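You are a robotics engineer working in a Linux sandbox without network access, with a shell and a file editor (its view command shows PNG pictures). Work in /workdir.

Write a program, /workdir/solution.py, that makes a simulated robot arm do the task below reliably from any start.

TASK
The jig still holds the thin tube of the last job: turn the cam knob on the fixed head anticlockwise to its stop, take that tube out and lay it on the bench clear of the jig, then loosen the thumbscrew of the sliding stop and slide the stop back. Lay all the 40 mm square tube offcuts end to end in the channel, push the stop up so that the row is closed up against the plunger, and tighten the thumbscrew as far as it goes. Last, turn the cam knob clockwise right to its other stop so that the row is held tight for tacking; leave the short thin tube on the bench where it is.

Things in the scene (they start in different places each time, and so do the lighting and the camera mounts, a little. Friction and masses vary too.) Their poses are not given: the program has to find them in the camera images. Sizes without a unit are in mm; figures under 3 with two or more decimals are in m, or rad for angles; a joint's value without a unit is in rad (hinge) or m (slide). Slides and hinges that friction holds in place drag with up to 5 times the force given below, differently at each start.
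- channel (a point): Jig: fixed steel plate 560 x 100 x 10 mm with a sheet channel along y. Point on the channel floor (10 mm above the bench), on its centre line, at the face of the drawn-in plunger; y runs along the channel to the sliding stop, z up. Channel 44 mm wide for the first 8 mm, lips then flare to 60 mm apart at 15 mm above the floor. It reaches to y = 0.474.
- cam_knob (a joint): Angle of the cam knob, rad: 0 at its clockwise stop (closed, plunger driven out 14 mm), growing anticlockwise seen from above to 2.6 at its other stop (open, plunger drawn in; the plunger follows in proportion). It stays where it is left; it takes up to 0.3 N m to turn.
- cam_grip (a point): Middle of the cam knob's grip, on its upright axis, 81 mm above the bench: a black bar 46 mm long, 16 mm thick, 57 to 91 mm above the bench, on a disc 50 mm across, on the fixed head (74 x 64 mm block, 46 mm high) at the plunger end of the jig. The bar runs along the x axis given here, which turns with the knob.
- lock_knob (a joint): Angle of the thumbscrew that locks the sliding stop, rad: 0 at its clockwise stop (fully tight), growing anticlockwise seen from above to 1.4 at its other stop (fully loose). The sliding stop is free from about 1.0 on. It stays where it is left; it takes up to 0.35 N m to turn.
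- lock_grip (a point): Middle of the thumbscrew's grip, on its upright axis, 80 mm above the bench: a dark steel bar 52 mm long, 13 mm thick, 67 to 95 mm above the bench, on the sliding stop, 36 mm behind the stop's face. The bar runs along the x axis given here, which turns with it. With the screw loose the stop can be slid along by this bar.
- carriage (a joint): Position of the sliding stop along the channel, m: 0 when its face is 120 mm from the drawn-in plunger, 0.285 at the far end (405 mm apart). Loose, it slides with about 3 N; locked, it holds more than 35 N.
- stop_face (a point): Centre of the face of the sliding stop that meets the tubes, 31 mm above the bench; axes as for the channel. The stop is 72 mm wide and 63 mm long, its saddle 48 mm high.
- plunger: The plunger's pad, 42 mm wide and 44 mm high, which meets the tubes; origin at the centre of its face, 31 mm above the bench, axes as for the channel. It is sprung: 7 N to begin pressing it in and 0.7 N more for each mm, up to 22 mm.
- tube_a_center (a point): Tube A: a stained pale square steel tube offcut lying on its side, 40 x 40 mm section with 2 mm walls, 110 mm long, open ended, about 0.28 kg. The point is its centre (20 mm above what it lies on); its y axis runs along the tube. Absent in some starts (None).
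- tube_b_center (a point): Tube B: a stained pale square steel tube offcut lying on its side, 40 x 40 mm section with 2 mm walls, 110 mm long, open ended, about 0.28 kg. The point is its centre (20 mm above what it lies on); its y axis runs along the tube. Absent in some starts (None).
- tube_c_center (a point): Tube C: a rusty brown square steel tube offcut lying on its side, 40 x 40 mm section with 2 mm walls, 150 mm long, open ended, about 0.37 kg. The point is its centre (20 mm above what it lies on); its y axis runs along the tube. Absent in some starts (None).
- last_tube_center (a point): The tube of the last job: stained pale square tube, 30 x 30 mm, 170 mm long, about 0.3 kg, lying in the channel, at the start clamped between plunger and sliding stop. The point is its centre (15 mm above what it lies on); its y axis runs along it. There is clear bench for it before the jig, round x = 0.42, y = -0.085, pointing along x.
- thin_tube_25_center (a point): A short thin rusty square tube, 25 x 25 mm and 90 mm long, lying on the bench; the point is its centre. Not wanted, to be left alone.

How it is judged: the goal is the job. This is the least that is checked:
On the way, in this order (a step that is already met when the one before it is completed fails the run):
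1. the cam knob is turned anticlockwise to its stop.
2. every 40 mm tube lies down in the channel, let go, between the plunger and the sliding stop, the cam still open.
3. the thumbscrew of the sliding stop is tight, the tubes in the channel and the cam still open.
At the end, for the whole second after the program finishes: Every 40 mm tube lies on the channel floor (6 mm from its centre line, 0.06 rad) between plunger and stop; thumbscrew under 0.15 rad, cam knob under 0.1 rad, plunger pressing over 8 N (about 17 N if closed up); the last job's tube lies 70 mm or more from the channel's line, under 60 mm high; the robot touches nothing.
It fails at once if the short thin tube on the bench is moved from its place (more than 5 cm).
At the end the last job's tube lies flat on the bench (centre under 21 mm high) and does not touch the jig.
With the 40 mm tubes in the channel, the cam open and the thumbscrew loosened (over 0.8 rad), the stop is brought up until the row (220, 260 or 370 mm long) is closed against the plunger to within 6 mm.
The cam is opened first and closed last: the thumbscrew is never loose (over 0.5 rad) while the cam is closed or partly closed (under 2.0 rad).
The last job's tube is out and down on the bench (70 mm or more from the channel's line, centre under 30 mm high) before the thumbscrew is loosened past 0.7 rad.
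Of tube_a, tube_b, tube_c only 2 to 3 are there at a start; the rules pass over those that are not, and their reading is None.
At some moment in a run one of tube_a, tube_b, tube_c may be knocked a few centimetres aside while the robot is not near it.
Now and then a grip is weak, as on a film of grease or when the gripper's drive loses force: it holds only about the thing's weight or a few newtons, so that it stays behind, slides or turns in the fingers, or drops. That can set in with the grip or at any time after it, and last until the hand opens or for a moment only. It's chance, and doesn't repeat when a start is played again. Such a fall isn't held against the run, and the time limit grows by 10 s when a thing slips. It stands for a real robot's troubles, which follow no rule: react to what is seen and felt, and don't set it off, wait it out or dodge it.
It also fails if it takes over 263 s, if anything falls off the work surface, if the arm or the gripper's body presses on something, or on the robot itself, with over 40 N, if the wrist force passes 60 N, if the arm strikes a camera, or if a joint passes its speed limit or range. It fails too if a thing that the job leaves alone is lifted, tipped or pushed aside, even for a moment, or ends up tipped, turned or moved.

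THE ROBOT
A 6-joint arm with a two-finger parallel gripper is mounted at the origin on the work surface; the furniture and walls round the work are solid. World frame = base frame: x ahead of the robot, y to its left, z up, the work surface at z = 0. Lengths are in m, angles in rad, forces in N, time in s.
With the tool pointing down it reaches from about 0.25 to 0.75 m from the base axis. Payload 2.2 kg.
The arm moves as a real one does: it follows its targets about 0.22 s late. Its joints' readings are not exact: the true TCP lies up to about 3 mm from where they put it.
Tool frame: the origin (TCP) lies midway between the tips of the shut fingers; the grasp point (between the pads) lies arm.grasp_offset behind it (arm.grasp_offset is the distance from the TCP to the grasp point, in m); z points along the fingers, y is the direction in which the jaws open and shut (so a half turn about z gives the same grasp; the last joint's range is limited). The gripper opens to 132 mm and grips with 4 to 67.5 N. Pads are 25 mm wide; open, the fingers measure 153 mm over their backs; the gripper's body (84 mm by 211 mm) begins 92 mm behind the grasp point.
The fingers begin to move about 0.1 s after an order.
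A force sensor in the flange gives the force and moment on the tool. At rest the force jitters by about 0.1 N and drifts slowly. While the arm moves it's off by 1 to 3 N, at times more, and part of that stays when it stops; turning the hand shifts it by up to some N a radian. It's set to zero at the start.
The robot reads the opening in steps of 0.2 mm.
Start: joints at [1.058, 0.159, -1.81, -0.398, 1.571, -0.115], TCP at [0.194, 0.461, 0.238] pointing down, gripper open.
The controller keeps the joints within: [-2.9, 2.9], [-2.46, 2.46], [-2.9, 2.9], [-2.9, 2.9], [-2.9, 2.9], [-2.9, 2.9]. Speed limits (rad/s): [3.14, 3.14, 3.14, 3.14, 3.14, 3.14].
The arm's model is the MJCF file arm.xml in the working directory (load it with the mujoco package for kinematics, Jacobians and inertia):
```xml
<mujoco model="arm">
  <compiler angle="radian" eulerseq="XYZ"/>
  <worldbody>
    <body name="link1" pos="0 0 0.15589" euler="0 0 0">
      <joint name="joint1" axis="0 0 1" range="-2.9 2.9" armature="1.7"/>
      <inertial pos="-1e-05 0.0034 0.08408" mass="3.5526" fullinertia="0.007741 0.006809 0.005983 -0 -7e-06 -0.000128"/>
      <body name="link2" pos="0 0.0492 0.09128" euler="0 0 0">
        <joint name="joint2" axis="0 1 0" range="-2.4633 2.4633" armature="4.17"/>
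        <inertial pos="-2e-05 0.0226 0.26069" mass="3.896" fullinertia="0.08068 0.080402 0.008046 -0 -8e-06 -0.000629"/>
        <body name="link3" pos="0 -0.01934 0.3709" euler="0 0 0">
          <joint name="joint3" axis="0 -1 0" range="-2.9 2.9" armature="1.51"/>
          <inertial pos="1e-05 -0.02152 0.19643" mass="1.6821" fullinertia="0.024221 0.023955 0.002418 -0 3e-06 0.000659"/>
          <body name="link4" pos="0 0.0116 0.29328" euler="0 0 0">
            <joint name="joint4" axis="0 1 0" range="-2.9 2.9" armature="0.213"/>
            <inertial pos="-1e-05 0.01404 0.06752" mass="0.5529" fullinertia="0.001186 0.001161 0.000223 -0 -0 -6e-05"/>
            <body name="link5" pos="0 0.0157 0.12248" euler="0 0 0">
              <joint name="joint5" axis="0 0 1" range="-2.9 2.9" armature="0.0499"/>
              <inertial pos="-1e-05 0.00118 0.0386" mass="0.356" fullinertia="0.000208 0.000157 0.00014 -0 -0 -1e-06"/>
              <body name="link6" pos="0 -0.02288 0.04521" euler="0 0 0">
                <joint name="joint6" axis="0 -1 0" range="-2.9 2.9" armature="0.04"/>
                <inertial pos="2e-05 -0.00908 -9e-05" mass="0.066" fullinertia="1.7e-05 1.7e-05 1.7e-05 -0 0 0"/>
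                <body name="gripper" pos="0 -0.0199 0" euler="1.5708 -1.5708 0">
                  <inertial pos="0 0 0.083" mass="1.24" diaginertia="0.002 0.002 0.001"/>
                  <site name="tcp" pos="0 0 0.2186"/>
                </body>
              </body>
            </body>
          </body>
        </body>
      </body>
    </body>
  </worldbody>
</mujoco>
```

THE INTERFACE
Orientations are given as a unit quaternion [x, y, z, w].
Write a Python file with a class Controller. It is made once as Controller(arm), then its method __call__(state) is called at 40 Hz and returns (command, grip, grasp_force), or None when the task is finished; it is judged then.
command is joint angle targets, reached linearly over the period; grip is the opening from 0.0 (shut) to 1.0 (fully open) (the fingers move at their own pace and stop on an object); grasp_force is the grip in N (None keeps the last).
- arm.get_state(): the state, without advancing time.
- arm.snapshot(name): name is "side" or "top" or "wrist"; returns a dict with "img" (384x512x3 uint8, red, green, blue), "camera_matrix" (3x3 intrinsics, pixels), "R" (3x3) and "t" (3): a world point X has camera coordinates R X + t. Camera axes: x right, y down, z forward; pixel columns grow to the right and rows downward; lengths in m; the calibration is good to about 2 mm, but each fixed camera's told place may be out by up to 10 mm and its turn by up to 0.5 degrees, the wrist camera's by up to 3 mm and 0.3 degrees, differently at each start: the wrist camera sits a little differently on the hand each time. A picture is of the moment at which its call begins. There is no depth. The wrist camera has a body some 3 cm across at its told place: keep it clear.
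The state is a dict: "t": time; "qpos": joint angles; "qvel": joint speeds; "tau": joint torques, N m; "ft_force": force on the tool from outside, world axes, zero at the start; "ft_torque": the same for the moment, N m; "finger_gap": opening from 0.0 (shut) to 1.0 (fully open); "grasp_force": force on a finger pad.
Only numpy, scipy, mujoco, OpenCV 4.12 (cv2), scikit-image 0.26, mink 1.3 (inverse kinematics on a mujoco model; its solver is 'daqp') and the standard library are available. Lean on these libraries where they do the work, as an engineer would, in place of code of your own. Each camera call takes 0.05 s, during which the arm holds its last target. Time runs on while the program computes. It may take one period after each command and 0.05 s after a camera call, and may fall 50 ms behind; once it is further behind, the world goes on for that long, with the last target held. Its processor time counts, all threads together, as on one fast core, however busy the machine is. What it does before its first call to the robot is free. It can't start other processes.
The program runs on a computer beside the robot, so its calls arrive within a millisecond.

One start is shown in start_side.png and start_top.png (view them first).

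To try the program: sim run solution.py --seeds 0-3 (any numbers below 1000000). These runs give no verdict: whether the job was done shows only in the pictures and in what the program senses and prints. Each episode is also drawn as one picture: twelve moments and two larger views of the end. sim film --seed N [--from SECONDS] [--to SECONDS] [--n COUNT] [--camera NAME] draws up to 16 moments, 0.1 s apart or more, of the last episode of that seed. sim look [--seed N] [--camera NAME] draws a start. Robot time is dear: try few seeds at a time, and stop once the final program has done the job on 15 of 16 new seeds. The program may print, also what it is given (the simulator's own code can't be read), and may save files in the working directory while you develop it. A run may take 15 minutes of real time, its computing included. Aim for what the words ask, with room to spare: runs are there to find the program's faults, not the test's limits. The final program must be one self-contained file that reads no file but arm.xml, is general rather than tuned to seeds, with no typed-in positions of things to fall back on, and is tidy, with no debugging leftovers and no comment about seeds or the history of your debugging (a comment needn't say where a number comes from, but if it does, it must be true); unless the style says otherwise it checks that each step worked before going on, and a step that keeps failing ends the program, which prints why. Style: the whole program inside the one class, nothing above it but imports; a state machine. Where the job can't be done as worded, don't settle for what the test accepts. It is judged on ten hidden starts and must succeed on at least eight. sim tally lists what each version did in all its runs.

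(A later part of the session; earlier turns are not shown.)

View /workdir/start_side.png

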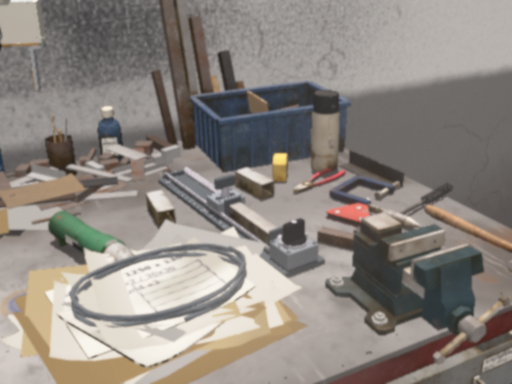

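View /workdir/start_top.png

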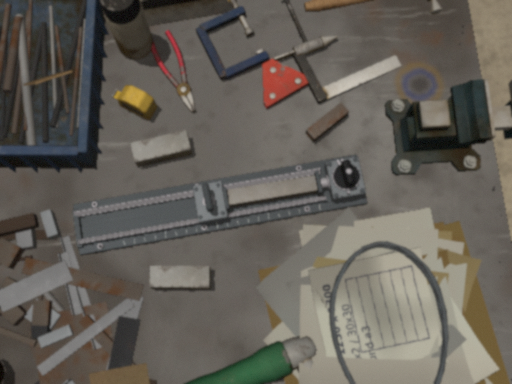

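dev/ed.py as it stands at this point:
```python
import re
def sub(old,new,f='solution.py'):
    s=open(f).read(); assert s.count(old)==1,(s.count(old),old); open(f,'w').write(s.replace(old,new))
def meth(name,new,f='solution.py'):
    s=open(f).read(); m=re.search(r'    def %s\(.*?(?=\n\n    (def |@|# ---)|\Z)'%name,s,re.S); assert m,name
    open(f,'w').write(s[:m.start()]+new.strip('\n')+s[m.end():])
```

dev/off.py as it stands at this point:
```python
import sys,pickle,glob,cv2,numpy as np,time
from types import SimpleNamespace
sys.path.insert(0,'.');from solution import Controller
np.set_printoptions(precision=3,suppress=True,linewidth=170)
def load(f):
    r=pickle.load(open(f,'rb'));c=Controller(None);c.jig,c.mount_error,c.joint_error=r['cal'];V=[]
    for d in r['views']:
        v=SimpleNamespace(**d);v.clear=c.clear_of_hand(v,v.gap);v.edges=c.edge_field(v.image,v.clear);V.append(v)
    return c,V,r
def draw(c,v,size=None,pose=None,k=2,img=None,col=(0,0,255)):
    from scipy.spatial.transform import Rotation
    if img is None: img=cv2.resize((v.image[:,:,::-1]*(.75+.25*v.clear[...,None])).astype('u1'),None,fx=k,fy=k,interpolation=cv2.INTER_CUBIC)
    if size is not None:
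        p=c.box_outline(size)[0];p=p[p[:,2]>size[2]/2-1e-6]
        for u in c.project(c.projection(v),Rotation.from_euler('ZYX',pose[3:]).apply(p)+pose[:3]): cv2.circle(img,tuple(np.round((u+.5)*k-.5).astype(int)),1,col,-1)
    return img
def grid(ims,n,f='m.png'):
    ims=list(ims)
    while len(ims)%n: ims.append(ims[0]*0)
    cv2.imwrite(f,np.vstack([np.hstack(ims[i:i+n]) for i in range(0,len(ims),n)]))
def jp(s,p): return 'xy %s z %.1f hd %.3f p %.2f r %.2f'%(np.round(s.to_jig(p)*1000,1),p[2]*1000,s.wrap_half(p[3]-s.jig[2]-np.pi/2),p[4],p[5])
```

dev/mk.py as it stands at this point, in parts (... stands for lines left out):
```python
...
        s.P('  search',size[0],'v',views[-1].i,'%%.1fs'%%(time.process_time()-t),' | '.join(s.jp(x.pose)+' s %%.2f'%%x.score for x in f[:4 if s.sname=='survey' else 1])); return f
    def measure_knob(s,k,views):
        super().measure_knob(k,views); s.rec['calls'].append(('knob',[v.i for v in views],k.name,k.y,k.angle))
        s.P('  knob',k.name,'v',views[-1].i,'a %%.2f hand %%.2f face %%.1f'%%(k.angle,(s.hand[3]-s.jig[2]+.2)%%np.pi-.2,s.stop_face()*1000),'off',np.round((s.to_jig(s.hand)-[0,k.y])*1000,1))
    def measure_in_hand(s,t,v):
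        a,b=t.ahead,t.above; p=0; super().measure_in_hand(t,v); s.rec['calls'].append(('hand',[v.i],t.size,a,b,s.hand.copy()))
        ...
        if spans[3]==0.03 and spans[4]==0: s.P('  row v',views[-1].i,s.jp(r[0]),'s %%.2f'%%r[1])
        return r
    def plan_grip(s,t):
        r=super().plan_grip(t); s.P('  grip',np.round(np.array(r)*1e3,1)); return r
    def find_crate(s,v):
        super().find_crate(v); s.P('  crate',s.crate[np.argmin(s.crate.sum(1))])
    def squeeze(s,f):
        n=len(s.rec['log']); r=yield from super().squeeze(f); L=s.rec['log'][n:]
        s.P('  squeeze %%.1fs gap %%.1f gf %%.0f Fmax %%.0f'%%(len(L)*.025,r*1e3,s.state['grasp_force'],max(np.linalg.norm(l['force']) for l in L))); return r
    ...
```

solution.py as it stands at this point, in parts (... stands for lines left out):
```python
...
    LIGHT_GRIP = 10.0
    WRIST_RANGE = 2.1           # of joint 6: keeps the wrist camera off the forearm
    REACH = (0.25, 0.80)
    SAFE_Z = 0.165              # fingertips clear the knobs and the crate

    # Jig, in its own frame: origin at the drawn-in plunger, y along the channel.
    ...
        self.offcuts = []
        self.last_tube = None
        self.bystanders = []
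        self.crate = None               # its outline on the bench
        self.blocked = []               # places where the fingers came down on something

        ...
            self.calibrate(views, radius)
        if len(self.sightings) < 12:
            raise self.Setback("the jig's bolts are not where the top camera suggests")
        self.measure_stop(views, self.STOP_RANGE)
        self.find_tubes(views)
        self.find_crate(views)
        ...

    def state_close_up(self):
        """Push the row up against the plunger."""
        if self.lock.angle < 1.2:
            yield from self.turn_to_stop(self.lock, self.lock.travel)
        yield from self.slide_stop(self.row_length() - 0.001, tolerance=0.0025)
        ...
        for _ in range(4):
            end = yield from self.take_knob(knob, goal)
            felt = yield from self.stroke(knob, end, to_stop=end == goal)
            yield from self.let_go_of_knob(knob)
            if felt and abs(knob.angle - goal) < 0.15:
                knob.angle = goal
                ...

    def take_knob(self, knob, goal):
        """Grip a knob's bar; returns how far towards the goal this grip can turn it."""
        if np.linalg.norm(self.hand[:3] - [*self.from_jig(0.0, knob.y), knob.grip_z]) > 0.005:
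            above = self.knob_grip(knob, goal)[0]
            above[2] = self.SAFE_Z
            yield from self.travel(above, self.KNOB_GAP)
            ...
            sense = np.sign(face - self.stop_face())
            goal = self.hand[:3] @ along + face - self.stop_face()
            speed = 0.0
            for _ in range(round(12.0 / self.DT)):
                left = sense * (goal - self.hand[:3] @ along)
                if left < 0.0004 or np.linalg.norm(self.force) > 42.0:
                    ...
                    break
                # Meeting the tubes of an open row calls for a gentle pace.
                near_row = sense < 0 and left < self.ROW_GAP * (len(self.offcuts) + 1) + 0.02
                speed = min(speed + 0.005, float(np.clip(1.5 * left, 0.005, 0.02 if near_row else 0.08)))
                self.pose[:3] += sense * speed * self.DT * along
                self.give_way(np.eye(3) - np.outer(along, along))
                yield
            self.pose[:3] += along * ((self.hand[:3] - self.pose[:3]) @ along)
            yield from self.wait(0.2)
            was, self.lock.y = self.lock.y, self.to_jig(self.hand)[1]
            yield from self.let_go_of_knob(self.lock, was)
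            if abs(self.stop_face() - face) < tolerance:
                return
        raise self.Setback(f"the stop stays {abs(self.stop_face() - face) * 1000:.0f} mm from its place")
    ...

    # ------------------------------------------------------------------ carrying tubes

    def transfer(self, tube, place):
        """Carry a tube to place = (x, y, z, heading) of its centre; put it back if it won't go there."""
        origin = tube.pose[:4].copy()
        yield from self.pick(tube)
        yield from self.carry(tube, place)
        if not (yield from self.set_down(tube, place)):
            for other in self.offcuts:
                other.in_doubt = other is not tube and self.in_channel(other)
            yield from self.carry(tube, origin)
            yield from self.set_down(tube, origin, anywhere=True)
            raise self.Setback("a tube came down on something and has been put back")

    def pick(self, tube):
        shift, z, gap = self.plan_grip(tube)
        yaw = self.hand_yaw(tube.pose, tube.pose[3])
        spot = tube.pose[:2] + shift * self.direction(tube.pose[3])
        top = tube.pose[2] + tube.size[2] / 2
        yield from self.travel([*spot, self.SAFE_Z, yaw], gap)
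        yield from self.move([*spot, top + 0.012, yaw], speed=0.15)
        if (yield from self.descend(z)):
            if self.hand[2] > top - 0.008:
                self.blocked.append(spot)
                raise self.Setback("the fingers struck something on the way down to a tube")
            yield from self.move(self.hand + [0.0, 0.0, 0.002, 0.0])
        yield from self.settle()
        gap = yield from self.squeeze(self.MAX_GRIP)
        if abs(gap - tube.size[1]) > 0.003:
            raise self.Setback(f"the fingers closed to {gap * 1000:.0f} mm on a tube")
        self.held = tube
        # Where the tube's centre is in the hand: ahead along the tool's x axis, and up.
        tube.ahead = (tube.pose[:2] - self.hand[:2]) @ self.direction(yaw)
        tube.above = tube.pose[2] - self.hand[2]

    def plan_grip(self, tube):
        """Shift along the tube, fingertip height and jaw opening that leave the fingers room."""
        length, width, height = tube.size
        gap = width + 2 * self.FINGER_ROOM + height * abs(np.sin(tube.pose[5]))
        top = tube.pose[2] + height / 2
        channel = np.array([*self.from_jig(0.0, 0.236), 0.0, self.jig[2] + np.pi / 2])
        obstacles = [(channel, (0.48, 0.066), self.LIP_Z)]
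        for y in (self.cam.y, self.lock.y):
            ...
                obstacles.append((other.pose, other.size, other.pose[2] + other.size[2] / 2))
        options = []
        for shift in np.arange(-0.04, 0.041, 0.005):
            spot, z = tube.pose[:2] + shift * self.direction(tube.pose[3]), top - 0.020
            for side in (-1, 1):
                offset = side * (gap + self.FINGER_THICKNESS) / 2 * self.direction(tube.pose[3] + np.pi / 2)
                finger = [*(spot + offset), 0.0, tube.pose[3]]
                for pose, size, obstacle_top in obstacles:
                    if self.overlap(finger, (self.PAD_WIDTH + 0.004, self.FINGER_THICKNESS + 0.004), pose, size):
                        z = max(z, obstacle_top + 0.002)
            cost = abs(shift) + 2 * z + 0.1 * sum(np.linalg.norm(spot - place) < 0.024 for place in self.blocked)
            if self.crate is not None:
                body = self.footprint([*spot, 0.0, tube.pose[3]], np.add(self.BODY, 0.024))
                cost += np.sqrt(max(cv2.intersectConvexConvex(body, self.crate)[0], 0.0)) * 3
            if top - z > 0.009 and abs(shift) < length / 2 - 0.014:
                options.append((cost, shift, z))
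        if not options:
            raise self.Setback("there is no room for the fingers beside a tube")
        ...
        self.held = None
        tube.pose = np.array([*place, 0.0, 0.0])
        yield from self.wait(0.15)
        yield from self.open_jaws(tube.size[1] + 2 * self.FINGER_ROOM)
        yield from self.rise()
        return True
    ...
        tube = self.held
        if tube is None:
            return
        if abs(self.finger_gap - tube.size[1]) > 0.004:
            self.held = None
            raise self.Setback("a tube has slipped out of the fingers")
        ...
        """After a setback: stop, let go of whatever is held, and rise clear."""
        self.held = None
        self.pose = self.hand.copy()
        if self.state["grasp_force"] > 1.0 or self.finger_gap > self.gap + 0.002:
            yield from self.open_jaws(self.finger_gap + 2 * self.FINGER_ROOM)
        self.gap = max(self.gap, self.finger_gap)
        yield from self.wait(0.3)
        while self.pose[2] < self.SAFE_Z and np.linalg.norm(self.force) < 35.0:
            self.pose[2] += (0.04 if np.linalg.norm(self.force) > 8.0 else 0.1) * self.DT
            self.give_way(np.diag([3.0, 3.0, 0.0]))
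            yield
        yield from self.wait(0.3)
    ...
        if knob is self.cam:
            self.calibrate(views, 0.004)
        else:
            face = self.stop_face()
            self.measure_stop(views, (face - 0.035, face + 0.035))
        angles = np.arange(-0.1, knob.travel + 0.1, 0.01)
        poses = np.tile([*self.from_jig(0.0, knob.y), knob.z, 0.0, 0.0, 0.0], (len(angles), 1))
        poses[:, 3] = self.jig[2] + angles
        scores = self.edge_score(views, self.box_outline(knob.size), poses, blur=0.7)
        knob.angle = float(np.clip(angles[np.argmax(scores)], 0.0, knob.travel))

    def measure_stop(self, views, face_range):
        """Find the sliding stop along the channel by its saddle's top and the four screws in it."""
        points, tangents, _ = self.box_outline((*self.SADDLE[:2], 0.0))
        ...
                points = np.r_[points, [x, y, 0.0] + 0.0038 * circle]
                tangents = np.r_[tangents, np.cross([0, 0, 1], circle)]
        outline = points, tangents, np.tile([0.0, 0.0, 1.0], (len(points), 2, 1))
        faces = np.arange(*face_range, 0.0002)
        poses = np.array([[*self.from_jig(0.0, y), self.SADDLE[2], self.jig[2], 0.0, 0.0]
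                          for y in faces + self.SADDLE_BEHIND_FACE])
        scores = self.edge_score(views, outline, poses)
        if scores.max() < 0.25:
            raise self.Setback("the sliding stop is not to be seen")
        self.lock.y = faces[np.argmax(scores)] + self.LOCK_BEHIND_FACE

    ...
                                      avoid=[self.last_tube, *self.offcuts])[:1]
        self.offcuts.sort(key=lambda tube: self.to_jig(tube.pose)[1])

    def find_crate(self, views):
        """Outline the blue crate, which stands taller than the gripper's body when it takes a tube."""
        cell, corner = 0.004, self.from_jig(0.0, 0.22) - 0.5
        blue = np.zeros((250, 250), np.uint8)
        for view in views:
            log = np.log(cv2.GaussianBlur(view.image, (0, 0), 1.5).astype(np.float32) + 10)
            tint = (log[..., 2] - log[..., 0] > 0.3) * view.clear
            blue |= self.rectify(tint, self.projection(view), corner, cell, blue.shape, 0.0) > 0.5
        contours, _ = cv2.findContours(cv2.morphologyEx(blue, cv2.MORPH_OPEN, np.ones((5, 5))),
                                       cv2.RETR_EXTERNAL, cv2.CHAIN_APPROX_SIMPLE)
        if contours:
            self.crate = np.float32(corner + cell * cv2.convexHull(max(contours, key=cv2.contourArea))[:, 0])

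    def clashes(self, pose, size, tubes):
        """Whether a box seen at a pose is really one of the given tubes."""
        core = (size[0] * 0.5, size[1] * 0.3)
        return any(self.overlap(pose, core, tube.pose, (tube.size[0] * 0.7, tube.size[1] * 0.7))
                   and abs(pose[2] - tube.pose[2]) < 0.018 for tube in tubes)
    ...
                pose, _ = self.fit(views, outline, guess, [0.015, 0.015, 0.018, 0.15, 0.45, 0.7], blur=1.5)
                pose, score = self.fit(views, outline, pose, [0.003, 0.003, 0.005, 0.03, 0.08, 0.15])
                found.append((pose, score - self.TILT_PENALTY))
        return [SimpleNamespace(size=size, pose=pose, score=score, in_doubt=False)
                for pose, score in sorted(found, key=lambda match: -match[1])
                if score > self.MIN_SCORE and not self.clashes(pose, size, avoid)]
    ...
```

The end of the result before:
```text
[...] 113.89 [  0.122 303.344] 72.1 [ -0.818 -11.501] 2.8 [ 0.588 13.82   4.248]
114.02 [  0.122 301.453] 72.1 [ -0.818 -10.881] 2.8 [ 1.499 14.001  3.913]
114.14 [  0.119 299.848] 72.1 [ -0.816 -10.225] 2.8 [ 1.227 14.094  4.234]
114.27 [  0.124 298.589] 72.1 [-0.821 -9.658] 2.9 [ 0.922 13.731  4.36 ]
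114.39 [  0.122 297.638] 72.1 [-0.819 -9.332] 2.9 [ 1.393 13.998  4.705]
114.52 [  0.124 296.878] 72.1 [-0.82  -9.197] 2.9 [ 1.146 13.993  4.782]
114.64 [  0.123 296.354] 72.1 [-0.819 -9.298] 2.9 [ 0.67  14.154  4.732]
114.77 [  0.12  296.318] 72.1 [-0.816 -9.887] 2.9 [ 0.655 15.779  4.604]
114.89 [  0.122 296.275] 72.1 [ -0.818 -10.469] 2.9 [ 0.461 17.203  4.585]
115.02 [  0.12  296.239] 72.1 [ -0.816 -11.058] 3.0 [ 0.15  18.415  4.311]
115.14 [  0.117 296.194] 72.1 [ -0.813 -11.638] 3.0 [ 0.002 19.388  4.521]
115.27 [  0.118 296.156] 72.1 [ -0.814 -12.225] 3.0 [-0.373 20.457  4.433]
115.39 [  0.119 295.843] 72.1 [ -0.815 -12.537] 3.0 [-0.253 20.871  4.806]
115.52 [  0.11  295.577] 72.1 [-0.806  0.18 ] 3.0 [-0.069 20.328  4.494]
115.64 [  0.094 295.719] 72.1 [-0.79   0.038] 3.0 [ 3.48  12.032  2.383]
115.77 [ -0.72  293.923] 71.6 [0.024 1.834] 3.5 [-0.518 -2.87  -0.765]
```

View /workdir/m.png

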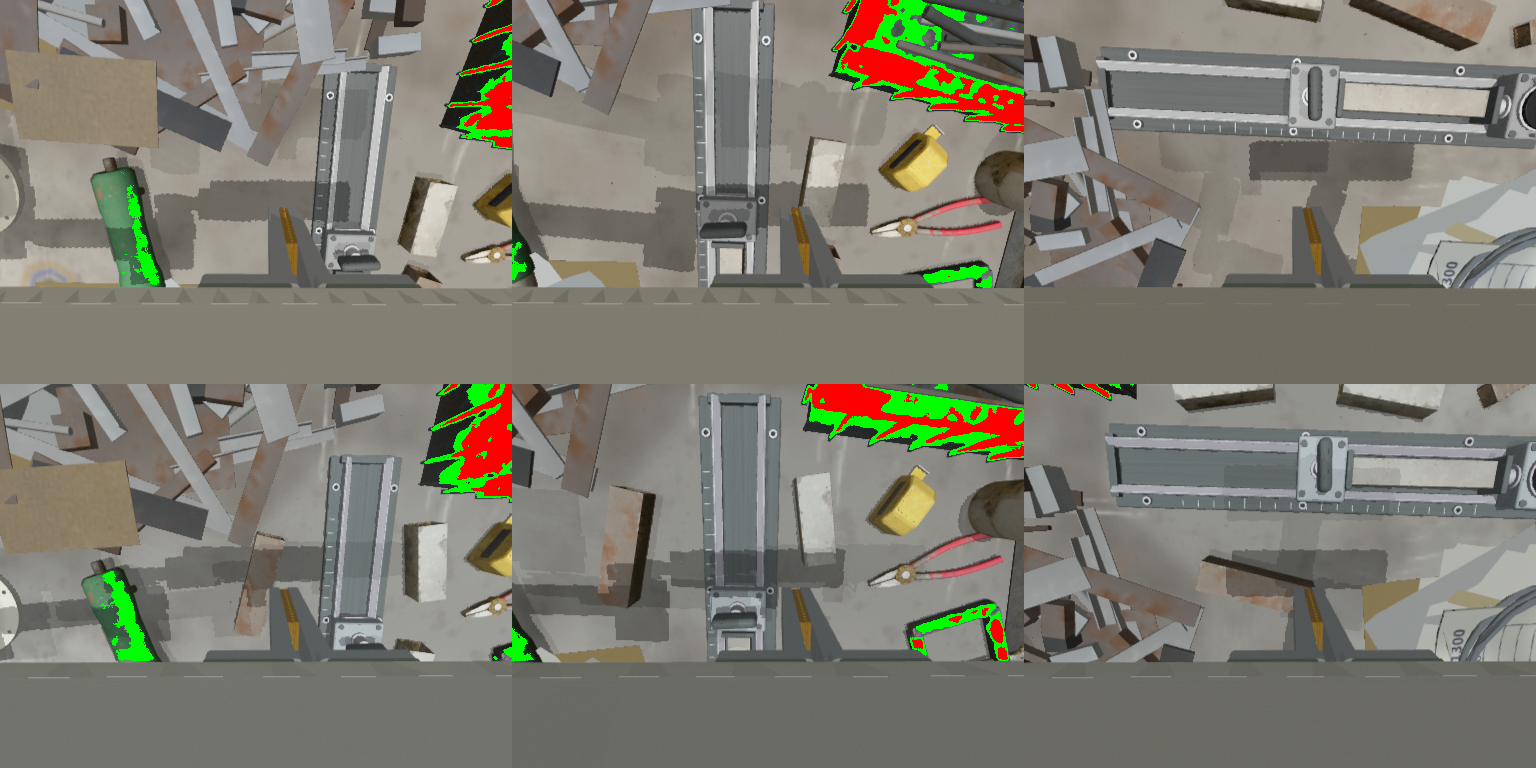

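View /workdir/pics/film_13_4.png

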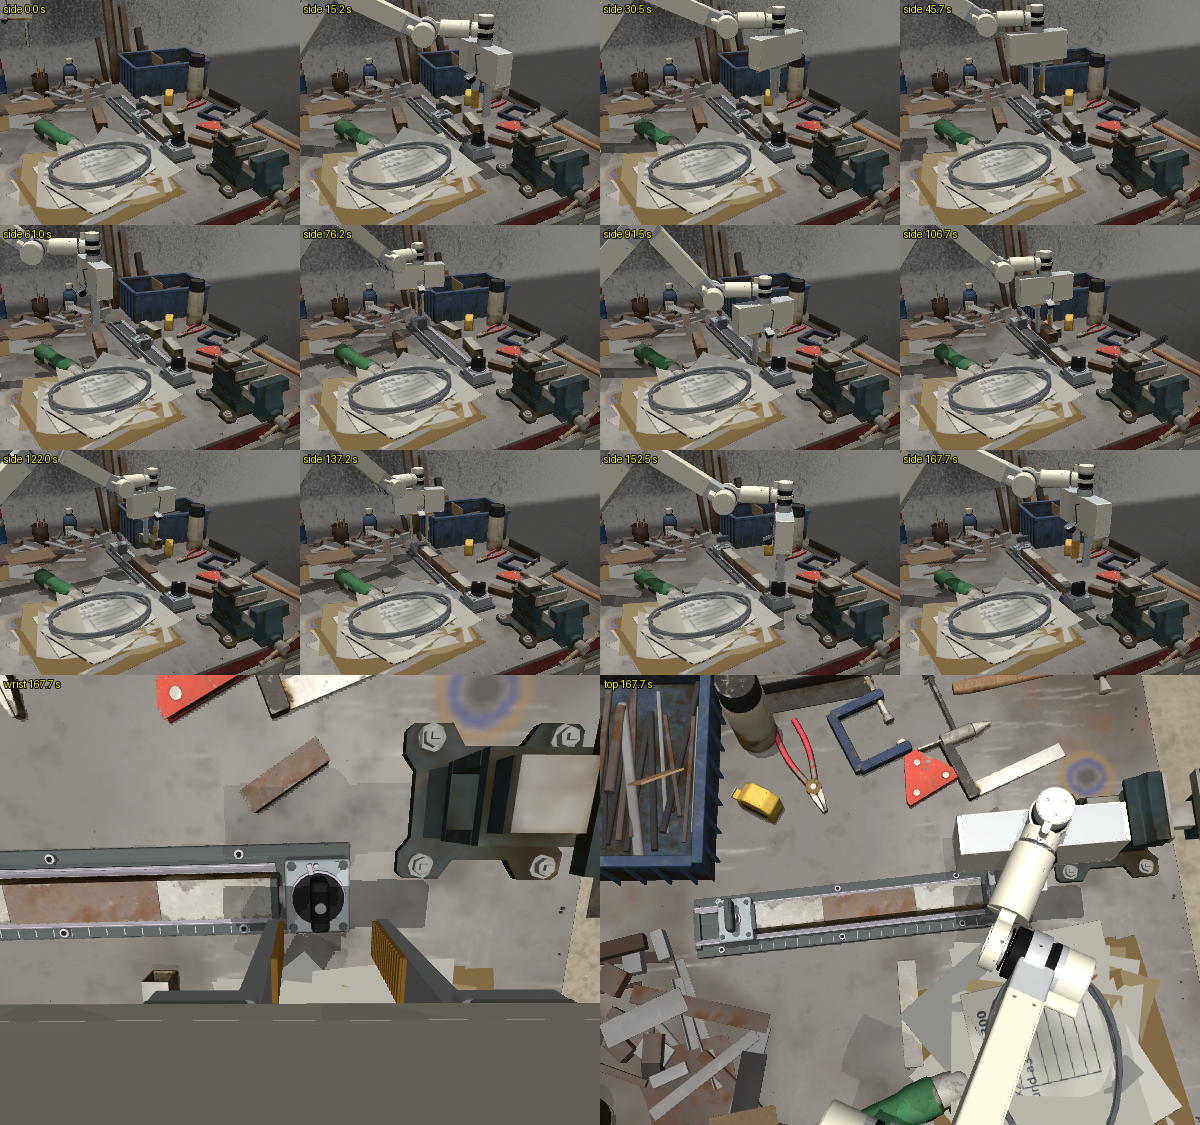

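```bash
cd /workdir; python3 - <<'E'
import sys;sys.path.insert(0,'dev')
from ed import *
meth('find_crate','''
    def find_crate(self, views):
        """Outline the rim of the blue crate, which the gripper's body must not come down on."""
        cell, corner, shape = 0.004, self.from_jig(0.0, 0.22) - 0.5, (250, 250)
        blue, open_air = np.zeros(shape, bool), np.zeros(shape, bool)
        for view in views:
            image = cv2.GaussianBlur(view.image, (0, 0), 1.5).astype(np.float32) + 10
            tint = np.log(image[..., 2] / image[..., 0])
            tinted = tint - np.median(tint) > 0.17
            for plan, mask in ((blue, tinted), (open_air, ~tinted & (image.mean(2) > 0.6 * np.median(image)))):
                plan |= self.rectify(mask * view.clear, self.projection(view), corner, cell, shape, self.CRATE_Z) > 0.5
        solid = cv2.morphologyEx(np.uint8(blue & ~open_air), cv2.MORPH_OPEN, np.ones((3, 3)))
        contours, _ = cv2.findContours(solid, cv2.RETR_EXTERNAL, cv2.CHAIN_APPROX_SIMPLE)
        if contours:
            self.crate = np.float32(corner + cell * cv2.convexHull(max(contours, key=cv2.contourArea))[:, 0])
''')
sub("    SAFE_Z = 0.165 ","    CRATE_Z = 0.145\n    SAFE_Z = 0.165 ")
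sub("# its outline on the bench","# outline of its rim")
sub("np.add(self.BODY, 0.024)","np.add(self.BODY, 0.012)")
sub("speed + 0.005, float(np.clip(1.5 * left, 0.005, 0.02 if near_row else 0.08)))","speed + 0.0015, float(np.clip(1.5 * left, 0.005, 0.02 if near_row else 0.05)))")
sub("range(round(12.0 / self.DT))","range(round(14.0 / self.DT))")
sub("""            was, self.lock.y = self.lock.y, self.to_jig(self.hand)[1]
            yield from self.let_go_of_knob(self.lock, was)
""","""            self.lock.y = self.to_jig(self.hand)[1]
            yield from self.let_go_of_knob(self.lock)
""")
meth('let_go_of_knob','''
    def let_go_of_knob(self, knob):
        """Open the hand and see where the knob has been left."""
        self.gap = self.KNOB_GAP
        yield from self.wait(0.25)
        self.pose[:3] = *self.from_jig(0.0, knob.y), knob.grip_z
        yield from self.open_jaws(self.KNOB_GAP)
        self.measure_knob(knob, [(yield from self.look())])
''')
sub("""        if np.linalg.norm(self.hand[:3] - [*self.from_jig(0.0, knob.y), knob.grip_z]) > 0.005:
""","""        if knob.y is None:
            yield from self.travel([*self.from_jig(-0.07, 0.3), 0.2, self.jig[2]], 0.0)
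            self.measure_knob(knob, [(yield from self.look())])
        if np.linalg.norm(self.hand[:3] - [*self.from_jig(0.0, knob.y), knob.grip_z]) > 0.005:
""")
sub("""            face = self.stop_face()
            self.measure_stop(views, (face - 0.035, face + 0.035))
""","""            self.measure_stop(views)
""")
sub("self.measure_stop(views, self.STOP_RANGE)","self.measure_stop(views)")
sub("def measure_stop(self, views, face_range)","def measure_stop(self, views)")
sub("np.arange(*face_range, 0.0002)","np.arange(self.STOP_RANGE[0] - 0.003, self.STOP_RANGE[1] + 0.003, 0.0002)")
sub("""        if scores.max() < 0.25:
""","""        if scores.max() < 0.35:
            self.lock.y = None
""")
sub("        if self.lock.angle < 1.2:","        if self.lock.angle < 1.1:")
sub("""            spot, z = tube.pose[:2] + shift * self.direction(tube.pose[3]), top - 0.020
""","""            spot = tube.pose[:2] + shift * self.direction(tube.pose[3])
            top = tube.pose[2] + height / 2 - shift * np.tan(tube.pose[4])
            z = max(top - 0.020 - 0.012 * rolled, 0.008)
""")
sub("""        gap = width + 2 * self.FINGER_ROOM + height * abs(np.sin(tube.pose[5]))
        top = tube.pose[2] + height / 2
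""","""        rolled = abs(np.sin(2 * tube.pose[5]))
        gap = width * np.sqrt(1 + rolled) + 2 * self.FINGER_ROOM
""")
sub("options.append((cost, shift, z))","options.append((cost, shift, z, top))")
sub("abs(shift) + 2 * z +","abs(shift) + 2 * (z - top) +")
sub('"""Shift along the tube, fingertip height and jaw opening that leave the fingers room."""','"""Where the fingers have room: shift along the tube, fingertip height, the tube\'s top there, jaw opening."""')
sub("self.from_jig(0.0, 0.236)","self.from_jig(0.0, 0.235)")
meth('pick','''
    def pick(self, tube):
        shift, z, top, opening = self.plan_grip(tube)
        yaw = self.hand_yaw(tube.pose, tube.pose[3])
        spot = tube.pose[:2] + shift * self.direction(tube.pose[3])
        yield from self.travel([*spot, self.SAFE_Z, yaw], opening)
        yield from self.move([*spot, top + 0.016, yaw], speed=0.18)
        if (yield from self.descend(z)):
            if self.hand[2] > top - 0.008:
                self.blocked.append(spot)
                raise self.Setback("the fingers struck something on the way down to a tube")
            yield from self.move(self.hand + [0.0, 0.0, 0.002, 0.0])
        yield from self.settle()
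        gap = yield from self.squeeze(self.MAX_GRIP)
        if not tube.size[1] - 0.003 < gap < tube.size[1] * 1.45:
            raise self.Setback(f"the fingers closed to {gap * 1000:.0f} mm on a tube")
        if self.state["grasp_force"] < self.MAX_GRIP / 3:
            raise self.Setback(f"the grip on a tube is only {self.state['grasp_force']:.0f} N")
        self.held = tube
        # Where the tube's centre is in the hand: ahead along the tool's x axis, and up.
        tube.ahead = (tube.pose[:2] - self.hand[:2]) @ self.direction(yaw)
        tube.above = tube.pose[2] - self.hand[2]
''')
meth('transfer','''
    def transfer(self, tube, place):
        """Carry a tube to place = (x, y, z, heading) of its centre; put it back if it won't go there."""
        origin = tube.pose[:4].copy()
        if self.lies_flat(tube, 0.0):
            tube.on_bench = origin
        yield from self.pick(tube)
        if self.finger_gap > tube.size[1] + 0.003 and tube.on_bench is not None:
            trouble, origin = "a tube was caught by its corners", tube.on_bench
        else:
            yield from self.carry(tube, place)
            if (yield from self.set_down(tube, place)):
                return
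            trouble = "a tube came down on something"
            for other in self.offcuts:
                other.in_doubt = other is not tube
        yield from self.carry(tube, origin)
        yield from self.set_down(tube, origin, anywhere=True)
        raise self.Setback(trouble + " and has been put back")
''')
sub("score=score, in_doubt=False)","score=score, in_doubt=False, on_bench=None)")
sub("yield from self.open_jaws(tube.size[1] + 2 * self.FINGER_ROOM)","yield from self.open_jaws(self.finger_gap + 2 * self.FINGER_ROOM)")
sub("if abs(self.finger_gap - tube.size[1]) > 0.004:","if self.finger_gap < tube.size[1] - 0.004:")
sub("""        if self.state["grasp_force"] > 1.0 or self.finger_gap > self.gap + 0.002:
            yield from self.open_jaws(self.finger_gap + 2 * self.FINGER_ROOM)
        self.gap = max(self.gap, self.finger_gap)
        yield from self.wait(0.3)
        while self.pose[2] < self.SAFE_Z and np.linalg.norm(self.force) < 35.0:
            self.pose[2] += (0.04 if np.linalg.norm(self.force) > 8.0 else 0.1) * self.DT
""","""        if self.gap == 0.0:
            yield from self.open_jaws(self.finger_gap + 2 * self.FINGER_ROOM)
        yield from self.wait(0.3)
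        while self.pose[2] < self.SAFE_Z and np.linalg.norm(self.force) < 35.0:
            self.pose[2] += (0.04 if np.linalg.norm(self.force) > 12.0 else 0.1) * self.DT
""")
sub("""        r=super().plan_grip(t)""","""        r=super().plan_grip(t)""",'dev/mk.py')
sub("    def squeeze(s,f):","""    def measure_stop(s,v):
        f=s.edge_score; keep=[]
        s.edge_score=lambda *a,**k:(keep.append(f(*a,**k)),keep[-1])[1]
        try: super().measure_stop(v)
        finally:
            del s.edge_score; sc=keep[0]; i=np.argmax(sc); s.ss='%%.2f/%%.2f'%%(sc[i],sc[abs(np.arange(len(sc))-i)>20].max())
    def squeeze(s,f):""",'dev/mk.py')
sub("-[0,k.y])*1000,1))","-[0,k.y])*1000,1),s.ss if k is s.lock else '')",'dev/mk.py')
E
cat > dev/drops.py <<'E'

Inst=Controller
class Controller(Inst):
    # forced faults: (carry number, |x| in the jig frame at which the fingers let go)
    PLAN=FAULTS
    n=0; until=-1; armed=None; weak=None; ns=0; nk=0
    def carry(s,t,p):
        s.n+=1; s.armed=s.PLAN.get(s.n); s.x0=abs(s.to_jig(s.hand)[0])
        try: yield from super().carry(t,p)
        finally: s.armed=None
    def slide_stop(s,f,tolerance):
        s.ns+=1
        if 'slide%d'%s.ns in s.PLAN: s.weak=(s.state['t']+s.PLAN['slide%d'%s.ns],)
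        yield from super().slide_stop(f,tolerance)
    def stroke(s,*a,**k):
        s.nk+=1
        if 'knob%d'%s.nk in s.PLAN: s.weak=(s.state['t']+s.PLAN['knob%d'%s.nk],)
        return (yield from super().stroke(*a,**k))
    def __call__(s,st):
        r=super().__call__(st)
        if r is None: return r
        if s.armed is not None and s.held is not None and (abs(s.to_jig(s.hand)[0])-s.armed)*(s.x0-s.armed)<0:
            s.armed=None; s.until=st['t']+0.3; s.og=st['finger_gap']+0.04; s.P('** forced drop')
        if st['t']<s.until: return r[0],s.og,r[2]
        if s.weak and st['t']>s.weak[0]:
            if s.gap>0: s.weak=None; s.P('** weak grip over')
            else: return r[0],r[1],4.0
        return r
E
cat > dev/fault.sh <<'E'
# dev/fault.sh name seed 'dict'
(echo "FAULTS=$3"; cat dev/drops.py) > dev/x_$1.txt; python3 dev/mk.py dev/f_$1.py none dev/x_$1.txt; sim run dev/f_$1.py --seeds $2 > dev/f_$1.log
E
python3 - <<'E'
import sys;sys.path.insert(0,'dev')
from off import *
for f in glob.glob('data/r_*'):
    c,V,r=load(f);V=[v for v in V if v.name=='survey'][-6:];c.find_crate(V);print(f,c.crate[np.argmin(c.crate.sum(1))],c.crate.min(0),c.crate.max(0))
E
bash dev/fault.sh a 5 "{1:0.05,3:0.045,5:0.02}" & bash dev/fault.sh b 13 "{'knob1':1.0,'knob4':0.6,'slide1':2.5,'slide2':2.0,2:0.065,4:0.03}"; wait; cat dev/f_a.log dev/f_b.log
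```

```text
data/r_93823.pkl [0.622 0.23 ] [0.618 0.186] [0.81  0.278]
data/r_97304.pkl [0.637 0.232] [0.625 0.188] [0.833 0.304]
data/r_97167.pkl [0.66  0.217] [0.652 0.193] [0.812 0.269]
data/r_93095.pkl [0.661 0.216] [0.629 0.192] [0.837 0.324]
seed 5: ran (185.99 s, 13.79 s of it while the program computed)
  peaks (forces smoothed over 0.04 s; joint_speed as a share of its limit): {'wrist_N': 19.71, 'joint_speed': 0.56}
  printed:
       0.0 == survey (peak 0 N)
      11.4   search 0.17 v 5 0.1s xy [-2.5 97.9] z 25.6 hd 0.013 p 0.00 r 0.00 s 0.70
      11.4   search 0.11 v 5 0.6s xy [-165.4  294.7] z 20.7 hd -0.245 p 0.00 r 0.00 s 0.60 | xy [ 81.6 121.6] z 20.1 hd -0.041 p 0.00 r 0.00 s 0.58 | xy [104.5 319.6] z 20.6 hd 0.026 p 0.00 r 0.00 s 0.46
      11.4   search 0.15 v 5 0.7s xy [104.5 317.8] z 20.4 hd 0.029 p 0.00 r 0.00 s 0.68 | xy [ 81.1 101.4] z 19.9 hd -0.031 p 0.00 r 0.00 s 0.42
      11.4   search 0.09 v 5 0.6s xy [110.7 -28.8] z 13.0 hd 0.251 p 0.00 r 0.00 s 0.69
      11.4   crate [0.628  0.2454]
      11.4 == open_cam (peak 6 N)
      15.2   knob cam knob v 6 a 0.26 hand -0.00 face 182.8 off [-0.8  0.9] 
      18.0   knob cam knob v 7 a 0.27 hand 0.00 face 182.8 off [ 0.1 -0.3] 
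      19.6   squeeze 0.6s gap 15.8 gf 30 Fmax 10
      21.6   stroke end 1.58 felt False at 1.536 drag -0.11 Fmax 10 gap 15.8 gf min 30
      22.4   knob cam knob v 8 a 1.52 hand 1.54 face 182.8 off [-0.4 -0.5] 
      26.8   squeeze 1.0s gap 16.0 gf 30 Fmax 20
      29.1   stroke end 2.60 felt True at 2.606 drag -0.08 Fmax 14 gap 15.8 gf min 30
      29.8   knob cam knob v 9 a 2.57 hand 2.61 face 182.8 off [-0.1 -0.1] 
      29.8 == unload (peak 20 N)
      33.1   search 0.17 v 11 0.8s xy [-2.5 97.5] z 26.0 hd 0.012 p 0.00 r 0.00 s 0.80
      33.1   grip [-0. 27. 41. 42.]
      38.0   squeeze 0.7s gap 29.6 gf 67 Fmax 1
      40.4 ** forced drop
    40.9 s, unload: a tube has slipped out of the fingers
      42.2 == unload (peak 7 N)
      44.3   search 0.17 v 13 0.8s xy [-107.5  114.7] z 15.0 hd 0.402 p 0.00 r 0.00 s 0.60
      44.3   grip [-0. 10. 30. 42.]
      49.5   squeeze 0.7s gap 29.6 gf 67 Fmax 1
      52.6   inhand v 14 -0.1 4.9 -> 0.5 4.9 pitch 0.000
      55.2   descend to 5.1 touched True at 10.0 [-3.   1.4 13. ]
      58.9   search 0.17 v 16 0.8s xy [-179.4  125.9] z 14.2 hd 1.495 p 0.00 r 0.00 s 0.59
      58.9 == open_stop (peak 15 N)
      61.6   knob thumbscrew v 17 a 0.12 hand -0.00 face 183.0 off [-0.8 -1.3] 0.52/0.14
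      64.2   knob thumbscrew v 18 a 0.12 hand 0.00 face 182.8 off [0.1 0.3] 0.51/0.21
      65.6   squeeze 0.6s gap 12.9 gf 30 Fmax 8
      68.0   stroke end 1.40 felt True at 1.412 drag -0.10 Fmax 6 gap 12.9 gf min 30
      68.7   knob thumbscrew v 19 a 1.40 hand 1.41 face 182.8 off [0.1 0.4] 0.59/0.17
      69.6   squeeze 0.6s gap 12.9 gf 30 Fmax 4
      76.5   knob thumbscrew v 20 a 1.40 hand 1.40 face 403.6 off [-0.6  0.7] 0.59/0.13
      76.5 == load (peak 16 N)
      80.4   search 0.11 v 22 0.8s xy [ 81.5 121.1] z 21.0 hd -0.040 p 0.00 r 0.00 s 0.66
      80.4   grip [-0. 21. 41. 52.]
      85.5   squeeze 0.7s gap 39.6 gf 67 Fmax 1
      87.3 ** forced drop
    87.8 s, load: a tube has slipped out of the fingers
      89.5 == load (peak 5 N)
      91.6   search 0.11 v 24 0.7s xy [ 1.1 72.1] z 29.6 hd 0.008 p 0.00 r 0.00 s 0.73
      91.6 == load (peak 3 N)
      95.4   search 0.11 v 26 0.8s xy [-165.4  294.7] z 19.9 hd -0.259 p 0.00 r 0.00 s 0.62
      99.2   search 0.11 v 28 0.8s xy [ 1.1 71.9] z 29.4 hd 0.007 p 0.00 r 0.00 s 0.70
      99.2   grip [-0.  29.4 49.4 52. ]
     104.2   squeeze 0.7s gap 39.6 gf 67 Fmax 1
     105.9   inhand v 29 -0.4 -0.1 -> -0.1 -0.1 pitch 0.000
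     108.3   descend to 25.1 touched True at 29.5 [-1.5  0.3  7.7]
     111.8   search 0.11 v 31 0.7s xy [ 1.2 62.8] z 29.7 hd 0.001 p 0.00 r 0.00 s 0.69
     111.8 == load (peak 12 N)
     115.5   search 0.11 v 33 0.8s xy [-165.4  294.6] z 19.2 hd -0.256 p 0.00 r 0.00 s 0.61
     115.5   grip [-0.  19.2 39.2 52. ]
     120.6   squeeze 0.7s gap 39.6 gf 67 Fmax 2
     123.3 ** forced drop
     123.8   inhand v 34 -0.0 -0.1 -> -0.0 -0.1 pitch 0.000
    123.8 s, load: a tube has slipped out of the fingers
     125.5 == load (peak 6 N)
     127.6   search 0.11 v 36 0.7s xy [ -0.1 173.8] z 29.2 hd -0.002 p 0.00 r 0.00 s 0.68
     127.6 == load (peak 3 N)
     130.8   search 0.15 v 38 0.8s xy [119. 279.] z 19.5 hd 0.014 p 0.00 r 0.00 s 0.59
     133.6   search 0.15 v 40 0.8s xy [119.1 279.6] z 21.1 hd 0.030 p 0.00 r 0.00 s 0.67
     133.6   grip [-0.  21.1 41.1 52. ]
     138.8   squeeze 0.7s gap 39.6 gf 67 Fmax 1
     141.3   inhand v 41 -0.1 -0.2 -> -0.7 -0.2 pitch 0.000
     143.7   descend to 25.2 touched True at 31.1 [-2.  -0.3  8.3]
     147.1   search 0.15 v 43 0.7s xy [  1.1 321.4] z 30.7 hd -0.002 p 0.00 r 0.00 s 0.77
     147.1 == load (peak 11 N)
     147.1 == check_row (peak 0 N)
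     151.0   row v 45 xy [ 1.2 61.9] z 29.0 hd 0.009 p 0.00 r 0.00 s 0.71
     151.0   row v 45 xy [ -0.1 173.8] z 28.7 hd -0.003 p 0.00 r 0.00 s 0.73
     151.0   row v 45 xy [  0.9 322. ] z 30.4 hd -0.002 p 0.00 r 0.00 s 0.78
     151.0 == close_up (peak 6 N)
     152.8   knob thumbscrew v 46 a 1.40 hand 1.39 face 403.6 off [ 0.3 -2.4] 0.56/0.10
     155.5   knob thumbscrew v 47 a 1.40 hand 1.40 face 403.6 off [ 0.1 -0. ] 0.59/0.11
     156.3   squeeze 0.6s gap 12.9 gf 30 Fmax 6
     160.8   knob thumbscrew v 48 a 1.40 hand 1.40 face 369.6 off [-0.5 -0.6] 0.59/0.10
     160.8 == tighten (peak 20 N)
     161.7   squeeze 0.6s gap 12.9 gf 30 Fmax 5
     164.2   stroke end 0.00 felt True at -0.008 drag 0.22 Fmax 15 gap 12.9 gf min 30
     164.9   knob thumbscrew v 49 a 0.02 hand -0.01 face 370.0 off [-0.4 -0.3] 0.51/0.33
     164.9 == check_closed_row (peak 15 N)
     168.4   row v 51 xy [ 1.3 54.5] z 29.9 hd 0.001 p 0.00 r 0.00 s 0.70
     168.4   row v 51 xy [  0.2 164.6] z 29.8 hd 0.001 p 0.00 r 0.00 s 0.62
     168.4   row v 51 xy [  1.3 295.2] z 29.6 hd 0.000 p 0.00 r 0.00 s 0.69
     168.4 == close_cam (peak 3 N)
     169.9   knob cam knob v 52 a 2.60 hand 2.60 face 370.0 off [-0.1  1.3] 
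     172.7   knob cam knob v 53 a 2.58 hand 2.60 face 370.0 off [0.1 0. ] 
     173.7   squeeze 0.6s gap 16.0 gf 30 Fmax 1
     176.5   stroke end 0.53 felt False at 0.576 drag 0.13 Fmax 3 gap 16.0 gf min 30
     177.2   knob cam knob v 54 a 0.57 hand 0.58 face 370.0 off [0. 0.] 
     180.8   squeeze 0.6s gap 15.8 gf 30 Fmax 2
     182.5   stroke end 0.00 felt True at -0.012 drag 0.22 Fmax 3 gap 15.8 gf min 30
     183.2   knob cam knob v 55 a 0.00 hand -0.01 face 370.0 off [-0. -0.] 
    Job done after 184.4 s
    data/r_93095.pkl cal [ 0.6089 -0.1973  0.0769] [ 0.0014 -0.0026  0.0003 -0.0001  0.0005  0.0006] [ 0.      0.0006  0.0006 -0.0017  0.0026 -0.0134] 35
seed 5 drawn, picture: /workdir/pics/film_14_5.png
1 run
seed 13: ran (199.9 s, 15.38 s of it while the program computed)
  peaks (forces smoothed over 0.04 s; joint_speed as a share of its limit): {'wrist_N': 48.76, 'joint_speed': 0.57}
  printed:
       0.0 == survey (peak 0 N)
      11.4   search 0.17 v 5 0.1s xy [ 0.4 96.1] z 26.2 hd 0.002 p 0.00 r 0.00 s 0.71
      11.4   search 0.11 v 5 0.7s xy [-134.1  264.8] z 21.5 hd 0.310 p 0.00 r 0.00 s 0.68 | xy [128.3 307.4] z 20.7 hd 0.195 p 0.00 r 0.00 s 0.68
      11.4   search 0.15 v 5 0.7s xy [132.2 287.3] z 21.0 hd 0.196 p 0.00 r 0.00 s 0.44
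      11.4   search 0.09 v 5 0.5s 
      11.4   crate [0.6295 0.2492]
      11.4 == open_cam (peak 6 N)
      15.2   knob cam knob v 6 a 0.29 hand -0.00 face 180.8 off [-1.3  0.9] 
      18.0   knob cam knob v 7 a 0.29 hand -0.00 face 180.8 off [-0.1 -0.3] 
      19.5   squeeze 0.6s gap 15.8 gf 30 Fmax 12
      21.6   stroke end 1.60 felt False at 1.548 drag -0.10 Fmax 13 gap 18.7 gf min 4
      21.6 ** weak grip over
      22.3   knob cam knob v 8 a 1.54 hand 1.55 face 180.8 off [-0.6 -0.3] 
      26.4   squeeze 0.6s gap 15.8 gf 30 Fmax 5
      28.6   stroke end 2.60 felt True at 2.603 drag -0.10 Fmax 8 gap 15.8 gf min 30
      29.3   knob cam knob v 9 a 2.57 hand 2.60 face 180.8 off [-0.   0.2] 
      29.3 == unload (peak 13 N)
      32.6   search 0.17 v 11 0.8s xy [ 0.2 95.6] z 26.1 hd 0.005 p 0.00 r 0.00 s 0.79
      32.6   grip [-0.  27.  41.1 42. ]
      37.5   squeeze 0.7s gap 29.6 gf 67 Fmax 1
      41.6   inhand v 12 -0.1 -1.1 -> -0.1 -1.1 pitch 0.000
      45.3   descend to 11.1 touched True at 16.9 [-2.8  1.2 12.2]
      48.9   search 0.17 v 14 0.8s xy [-153.8  122.8] z 15.0 hd 1.530 p 0.00 r 0.00 s 0.60
      48.9 == open_stop (peak 15 N)
      51.4   knob thumbscrew v 15 a 0.03 hand -0.00 face 181.2 off [-0.9 -1.7] 0.56/0.14
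      54.1   knob thumbscrew v 16 a 0.04 hand 0.00 face 181.0 off [0.1 0.3] 0.54/0.20
      55.2   squeeze 0.6s gap 12.9 gf 30 Fmax 9
      57.8   stroke end 1.40 felt True at 1.411 drag -0.11 Fmax 5 gap 12.9 gf min 30
      58.5   knob thumbscrew v 17 a 1.40 hand 1.41 face 180.8 off [0.1 0.6] 0.54/0.14
      59.5   squeeze 0.6s gap 12.9 gf 30 Fmax 5
      63.2 ** weak grip over
      63.9   knob thumbscrew v 18 a 1.40 hand 1.40 face 278.8 off [-0.1  1.4] 0.54/0.12
      63.9 == load (peak 14 N)
      66.9   search 0.11 v 20 0.7s xy [-134.2  264.9] z 20.0 hd 0.306 p 0.00 r 0.00 s 0.72
      66.9   grip [-0. 20. 40. 52.]
      71.9   squeeze 0.7s gap 39.6 gf 67 Fmax 3
      74.3 ** forced drop
    74.8 s, load: a tube has slipped out of the fingers
      76.5 == load (peak 4 N)
      78.6   search 0.11 v 22 0.8s xy [-57.5 128.5] z 29.4 hd 0.043 p 0.03 r -0.69 s 0.50
      81.5   search 0.11 v 24 0.7s xy [-57.3 128.5] z 30.2 hd 0.042 p 0.03 r -0.69 s 0.54
      81.5   grip [-0.  32.  50.2 68.3]
      86.7   squeeze 1.0s gap 49.9 gf 56 Fmax 27
      89.5   inhand v 25 -0.5 -0.8 -> 0.7 -0.8 pitch 0.000
      92.3   descend to 15.7 touched True at 31.2 [-17.7  -0.1  52.9]
    data/r_93715.pkl cal [ 0.5793 -0.202   0.0407] [ 0.0017  0.0005 -0.0018  0.0024  0.003   0.0011] [ 0.      0.0001  0.0004 -0.0017  0.0022 -0.0118] 26
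    data/r_93715.pkl cal [ 0.5793 -0.202   0.0407] [ 0.0017  0.0005 -0.0018  0.0024  0.003   0.0011] [ 0.      0.0001  0.0004 -0.0017  0.0022 -0.0118] 26
      93.6   descend to 17.7 touched True at 32.9 [-11.8  -0.6  14.2]
    95.0 s, load: a tube was caught by its corners and has been put back
      96.1 == load (peak 56 N)
      98.2   search 0.11 v 27 0.8s xy [-111.8  271.7] z 19.4 hd 0.323 p 0.00 r 0.00 s 0.69
     100.9   search 0.11 v 29 0.8s xy [-112.1  271.7] z 19.5 hd 0.321 p 0.00 r 0.00 s 0.70
     100.9   grip [-0.  19.5 39.5 52. ]
     105.9   squeeze 0.7s gap 39.6 gf 67 Fmax 2
     108.6 ** forced drop
    109.1 s, load: a tube has slipped out of the fingers
     110.8 == load (peak 19 N)
     112.9   search 0.11 v 31 0.8s xy [ 0.6 91.4] z 30.4 hd 0.003 p 0.00 r 0.00 s 0.77
     115.7   search 0.11 v 33 0.7s xy [ 0.6 91.5] z 30.0 hd -0.002 p 0.00 r 0.00 s 0.74
     115.7 == load (peak 3 N)
     119.2   search 0.11 v 35 0.7s xy [141.  361.7] z 21.4 hd 0.202 p 0.00 r 0.00 s 0.67
     122.0   search 0.11 v 37 0.7s xy [141.2 361.7] z 19.3 hd 0.203 p 0.00 r 0.00 s 0.58
     125.8   search 0.11 v 39 0.7s xy [ 0.7 91.4] z 29.8 hd -0.000 p 0.00 r 0.00 s 0.72
     125.8   grip [-0.  29.8 49.8 52. ]
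     130.8   squeeze 0.7s gap 39.6 gf 67 Fmax 1
     132.7   inhand v 40 -0.0 -0.1 -> 0.6 -0.1 pitch 0.000
     135.0   descend to 25.1 touched True at 30.0 [-2.3  1.3  9. ]
     138.5   search 0.11 v 42 0.7s xy [ 1.2 62.5] z 30.1 hd 0.000 p 0.00 r 0.00 s 0.75
     138.5 == load (peak 11 N)
     142.5   search 0.11 v 44 0.7s xy [141.2 361.8] z 20.3 hd 0.199 p 0.00 r 0.00 s 0.58
     142.5   grip [-40.   20.3  40.3  52. ]
     147.4   squeeze 0.7s gap 39.6 gf 67 Fmax 1
     151.3   inhand v 45 40.0 -0.2 -> 40.3 -0.2 pitch 0.000
     154.7   descend to 25.2 touched True at 30.2 [-2.2 -0.2  8.8]
     158.3   search 0.11 v 47 0.7s xy [  1.2 181.7] z 30.7 hd 0.001 p 0.00 r 0.00 s 0.65
     158.3 == load (peak 17 N)
     158.3 == check_row (peak 0 N)
     162.2   row v 49 xy [ 1.  62.6] z 30.2 hd -0.001 p 0.00 r 0.00 s 0.78
     162.2   row v 49 xy [  1.1 182.1] z 30.8 hd -0.001 p 0.00 r 0.00 s 0.70
     162.2 == close_up (peak 5 N)
     164.0   knob thumbscrew v 50 a 1.40 hand 1.39 face 278.8 off [-0.1 -1.1] 0.56/0.17
     164.2 ** weak grip over
     166.7   knob thumbscrew v 51 a 1.40 hand 1.40 face 278.8 off [ 0.1 -0. ] 0.56/0.13
     167.4   squeeze 0.6s gap 12.9 gf 30 Fmax 8
     172.5   knob thumbscrew v 52 a 1.40 hand 1.40 face 219.4 off [-0.6  0.1] 0.61/0.14
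     172.5 == tighten (peak 32 N)
     173.3   squeeze 0.6s gap 12.9 gf 30 Fmax 4
     174.7   stroke end 0.00 felt False at 0.388 drag 0.17 Fmax 5 gap 19.1 gf min 4
     174.7 ** weak grip over
     175.3   knob thumbscrew v 53 a 0.50 hand 0.39 face 219.4 off [0.2 0.1] 0.49/0.18
     177.1   squeeze 0.6s gap 12.9 gf 30 Fmax 2
     178.8   stroke end 0.00 felt True at -0.009 drag 0.27 Fmax 7 gap 12.7 gf min 30
     179.5   knob thumbscrew v 54 a 0.00 hand -0.01 face 219.6 off [-0.1  0.1] 0.55/0.22
     179.5 == check_closed_row (peak 7 N)
     182.7   row v 56 xy [ 1.  54.8] z 30.6 hd 0.003 p 0.00 r 0.00 s 0.74
     182.7   row v 56 xy [  1.1 164.6] z 30.5 hd 0.001 p 0.00 r 0.00 s 0.68
     182.7 == close_cam (peak 4 N)
     183.9   knob cam knob v 57 a 2.60 hand 2.61 face 219.6 off [0.2 2. ] 
     186.7   knob cam knob v 58 a 2.58 hand 2.60 face 219.6 off [ 0.1 -0. ] 
     187.7   squeeze 0.6s gap 16.0 gf 30 Fmax 1
     190.5   stroke end 0.54 felt False at 0.585 drag 0.19 Fmax 6 gap 16.0 gf min 30
     191.2   knob cam knob v 59 a 0.61 hand 0.58 face 219.6 off [-0.   0.1] 
     194.8   squeeze 0.6s gap 15.8 gf 30 Fmax 3
     196.5   stroke end 0.00 felt True at -0.000 drag 0.21 Fmax 7 gap 15.8 gf min 30
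     197.2   knob cam knob v 60 a 0.00 hand -0.00 face 219.6 off [-0.2 -0.4] 
    Job done after 198.4 s
    data/r_93715.pkl cal [ 0.5793 -0.202   0.0408] [ 0.0017  0.0005 -0.0018  0.0024  0.0031  0.0011] [ 0.      0.0001  0.0004 -0.0017  0.0023 -0.0118] 34
seed 13 drawn, picture: /workdir/pics/film_15_13.png
1 run
```

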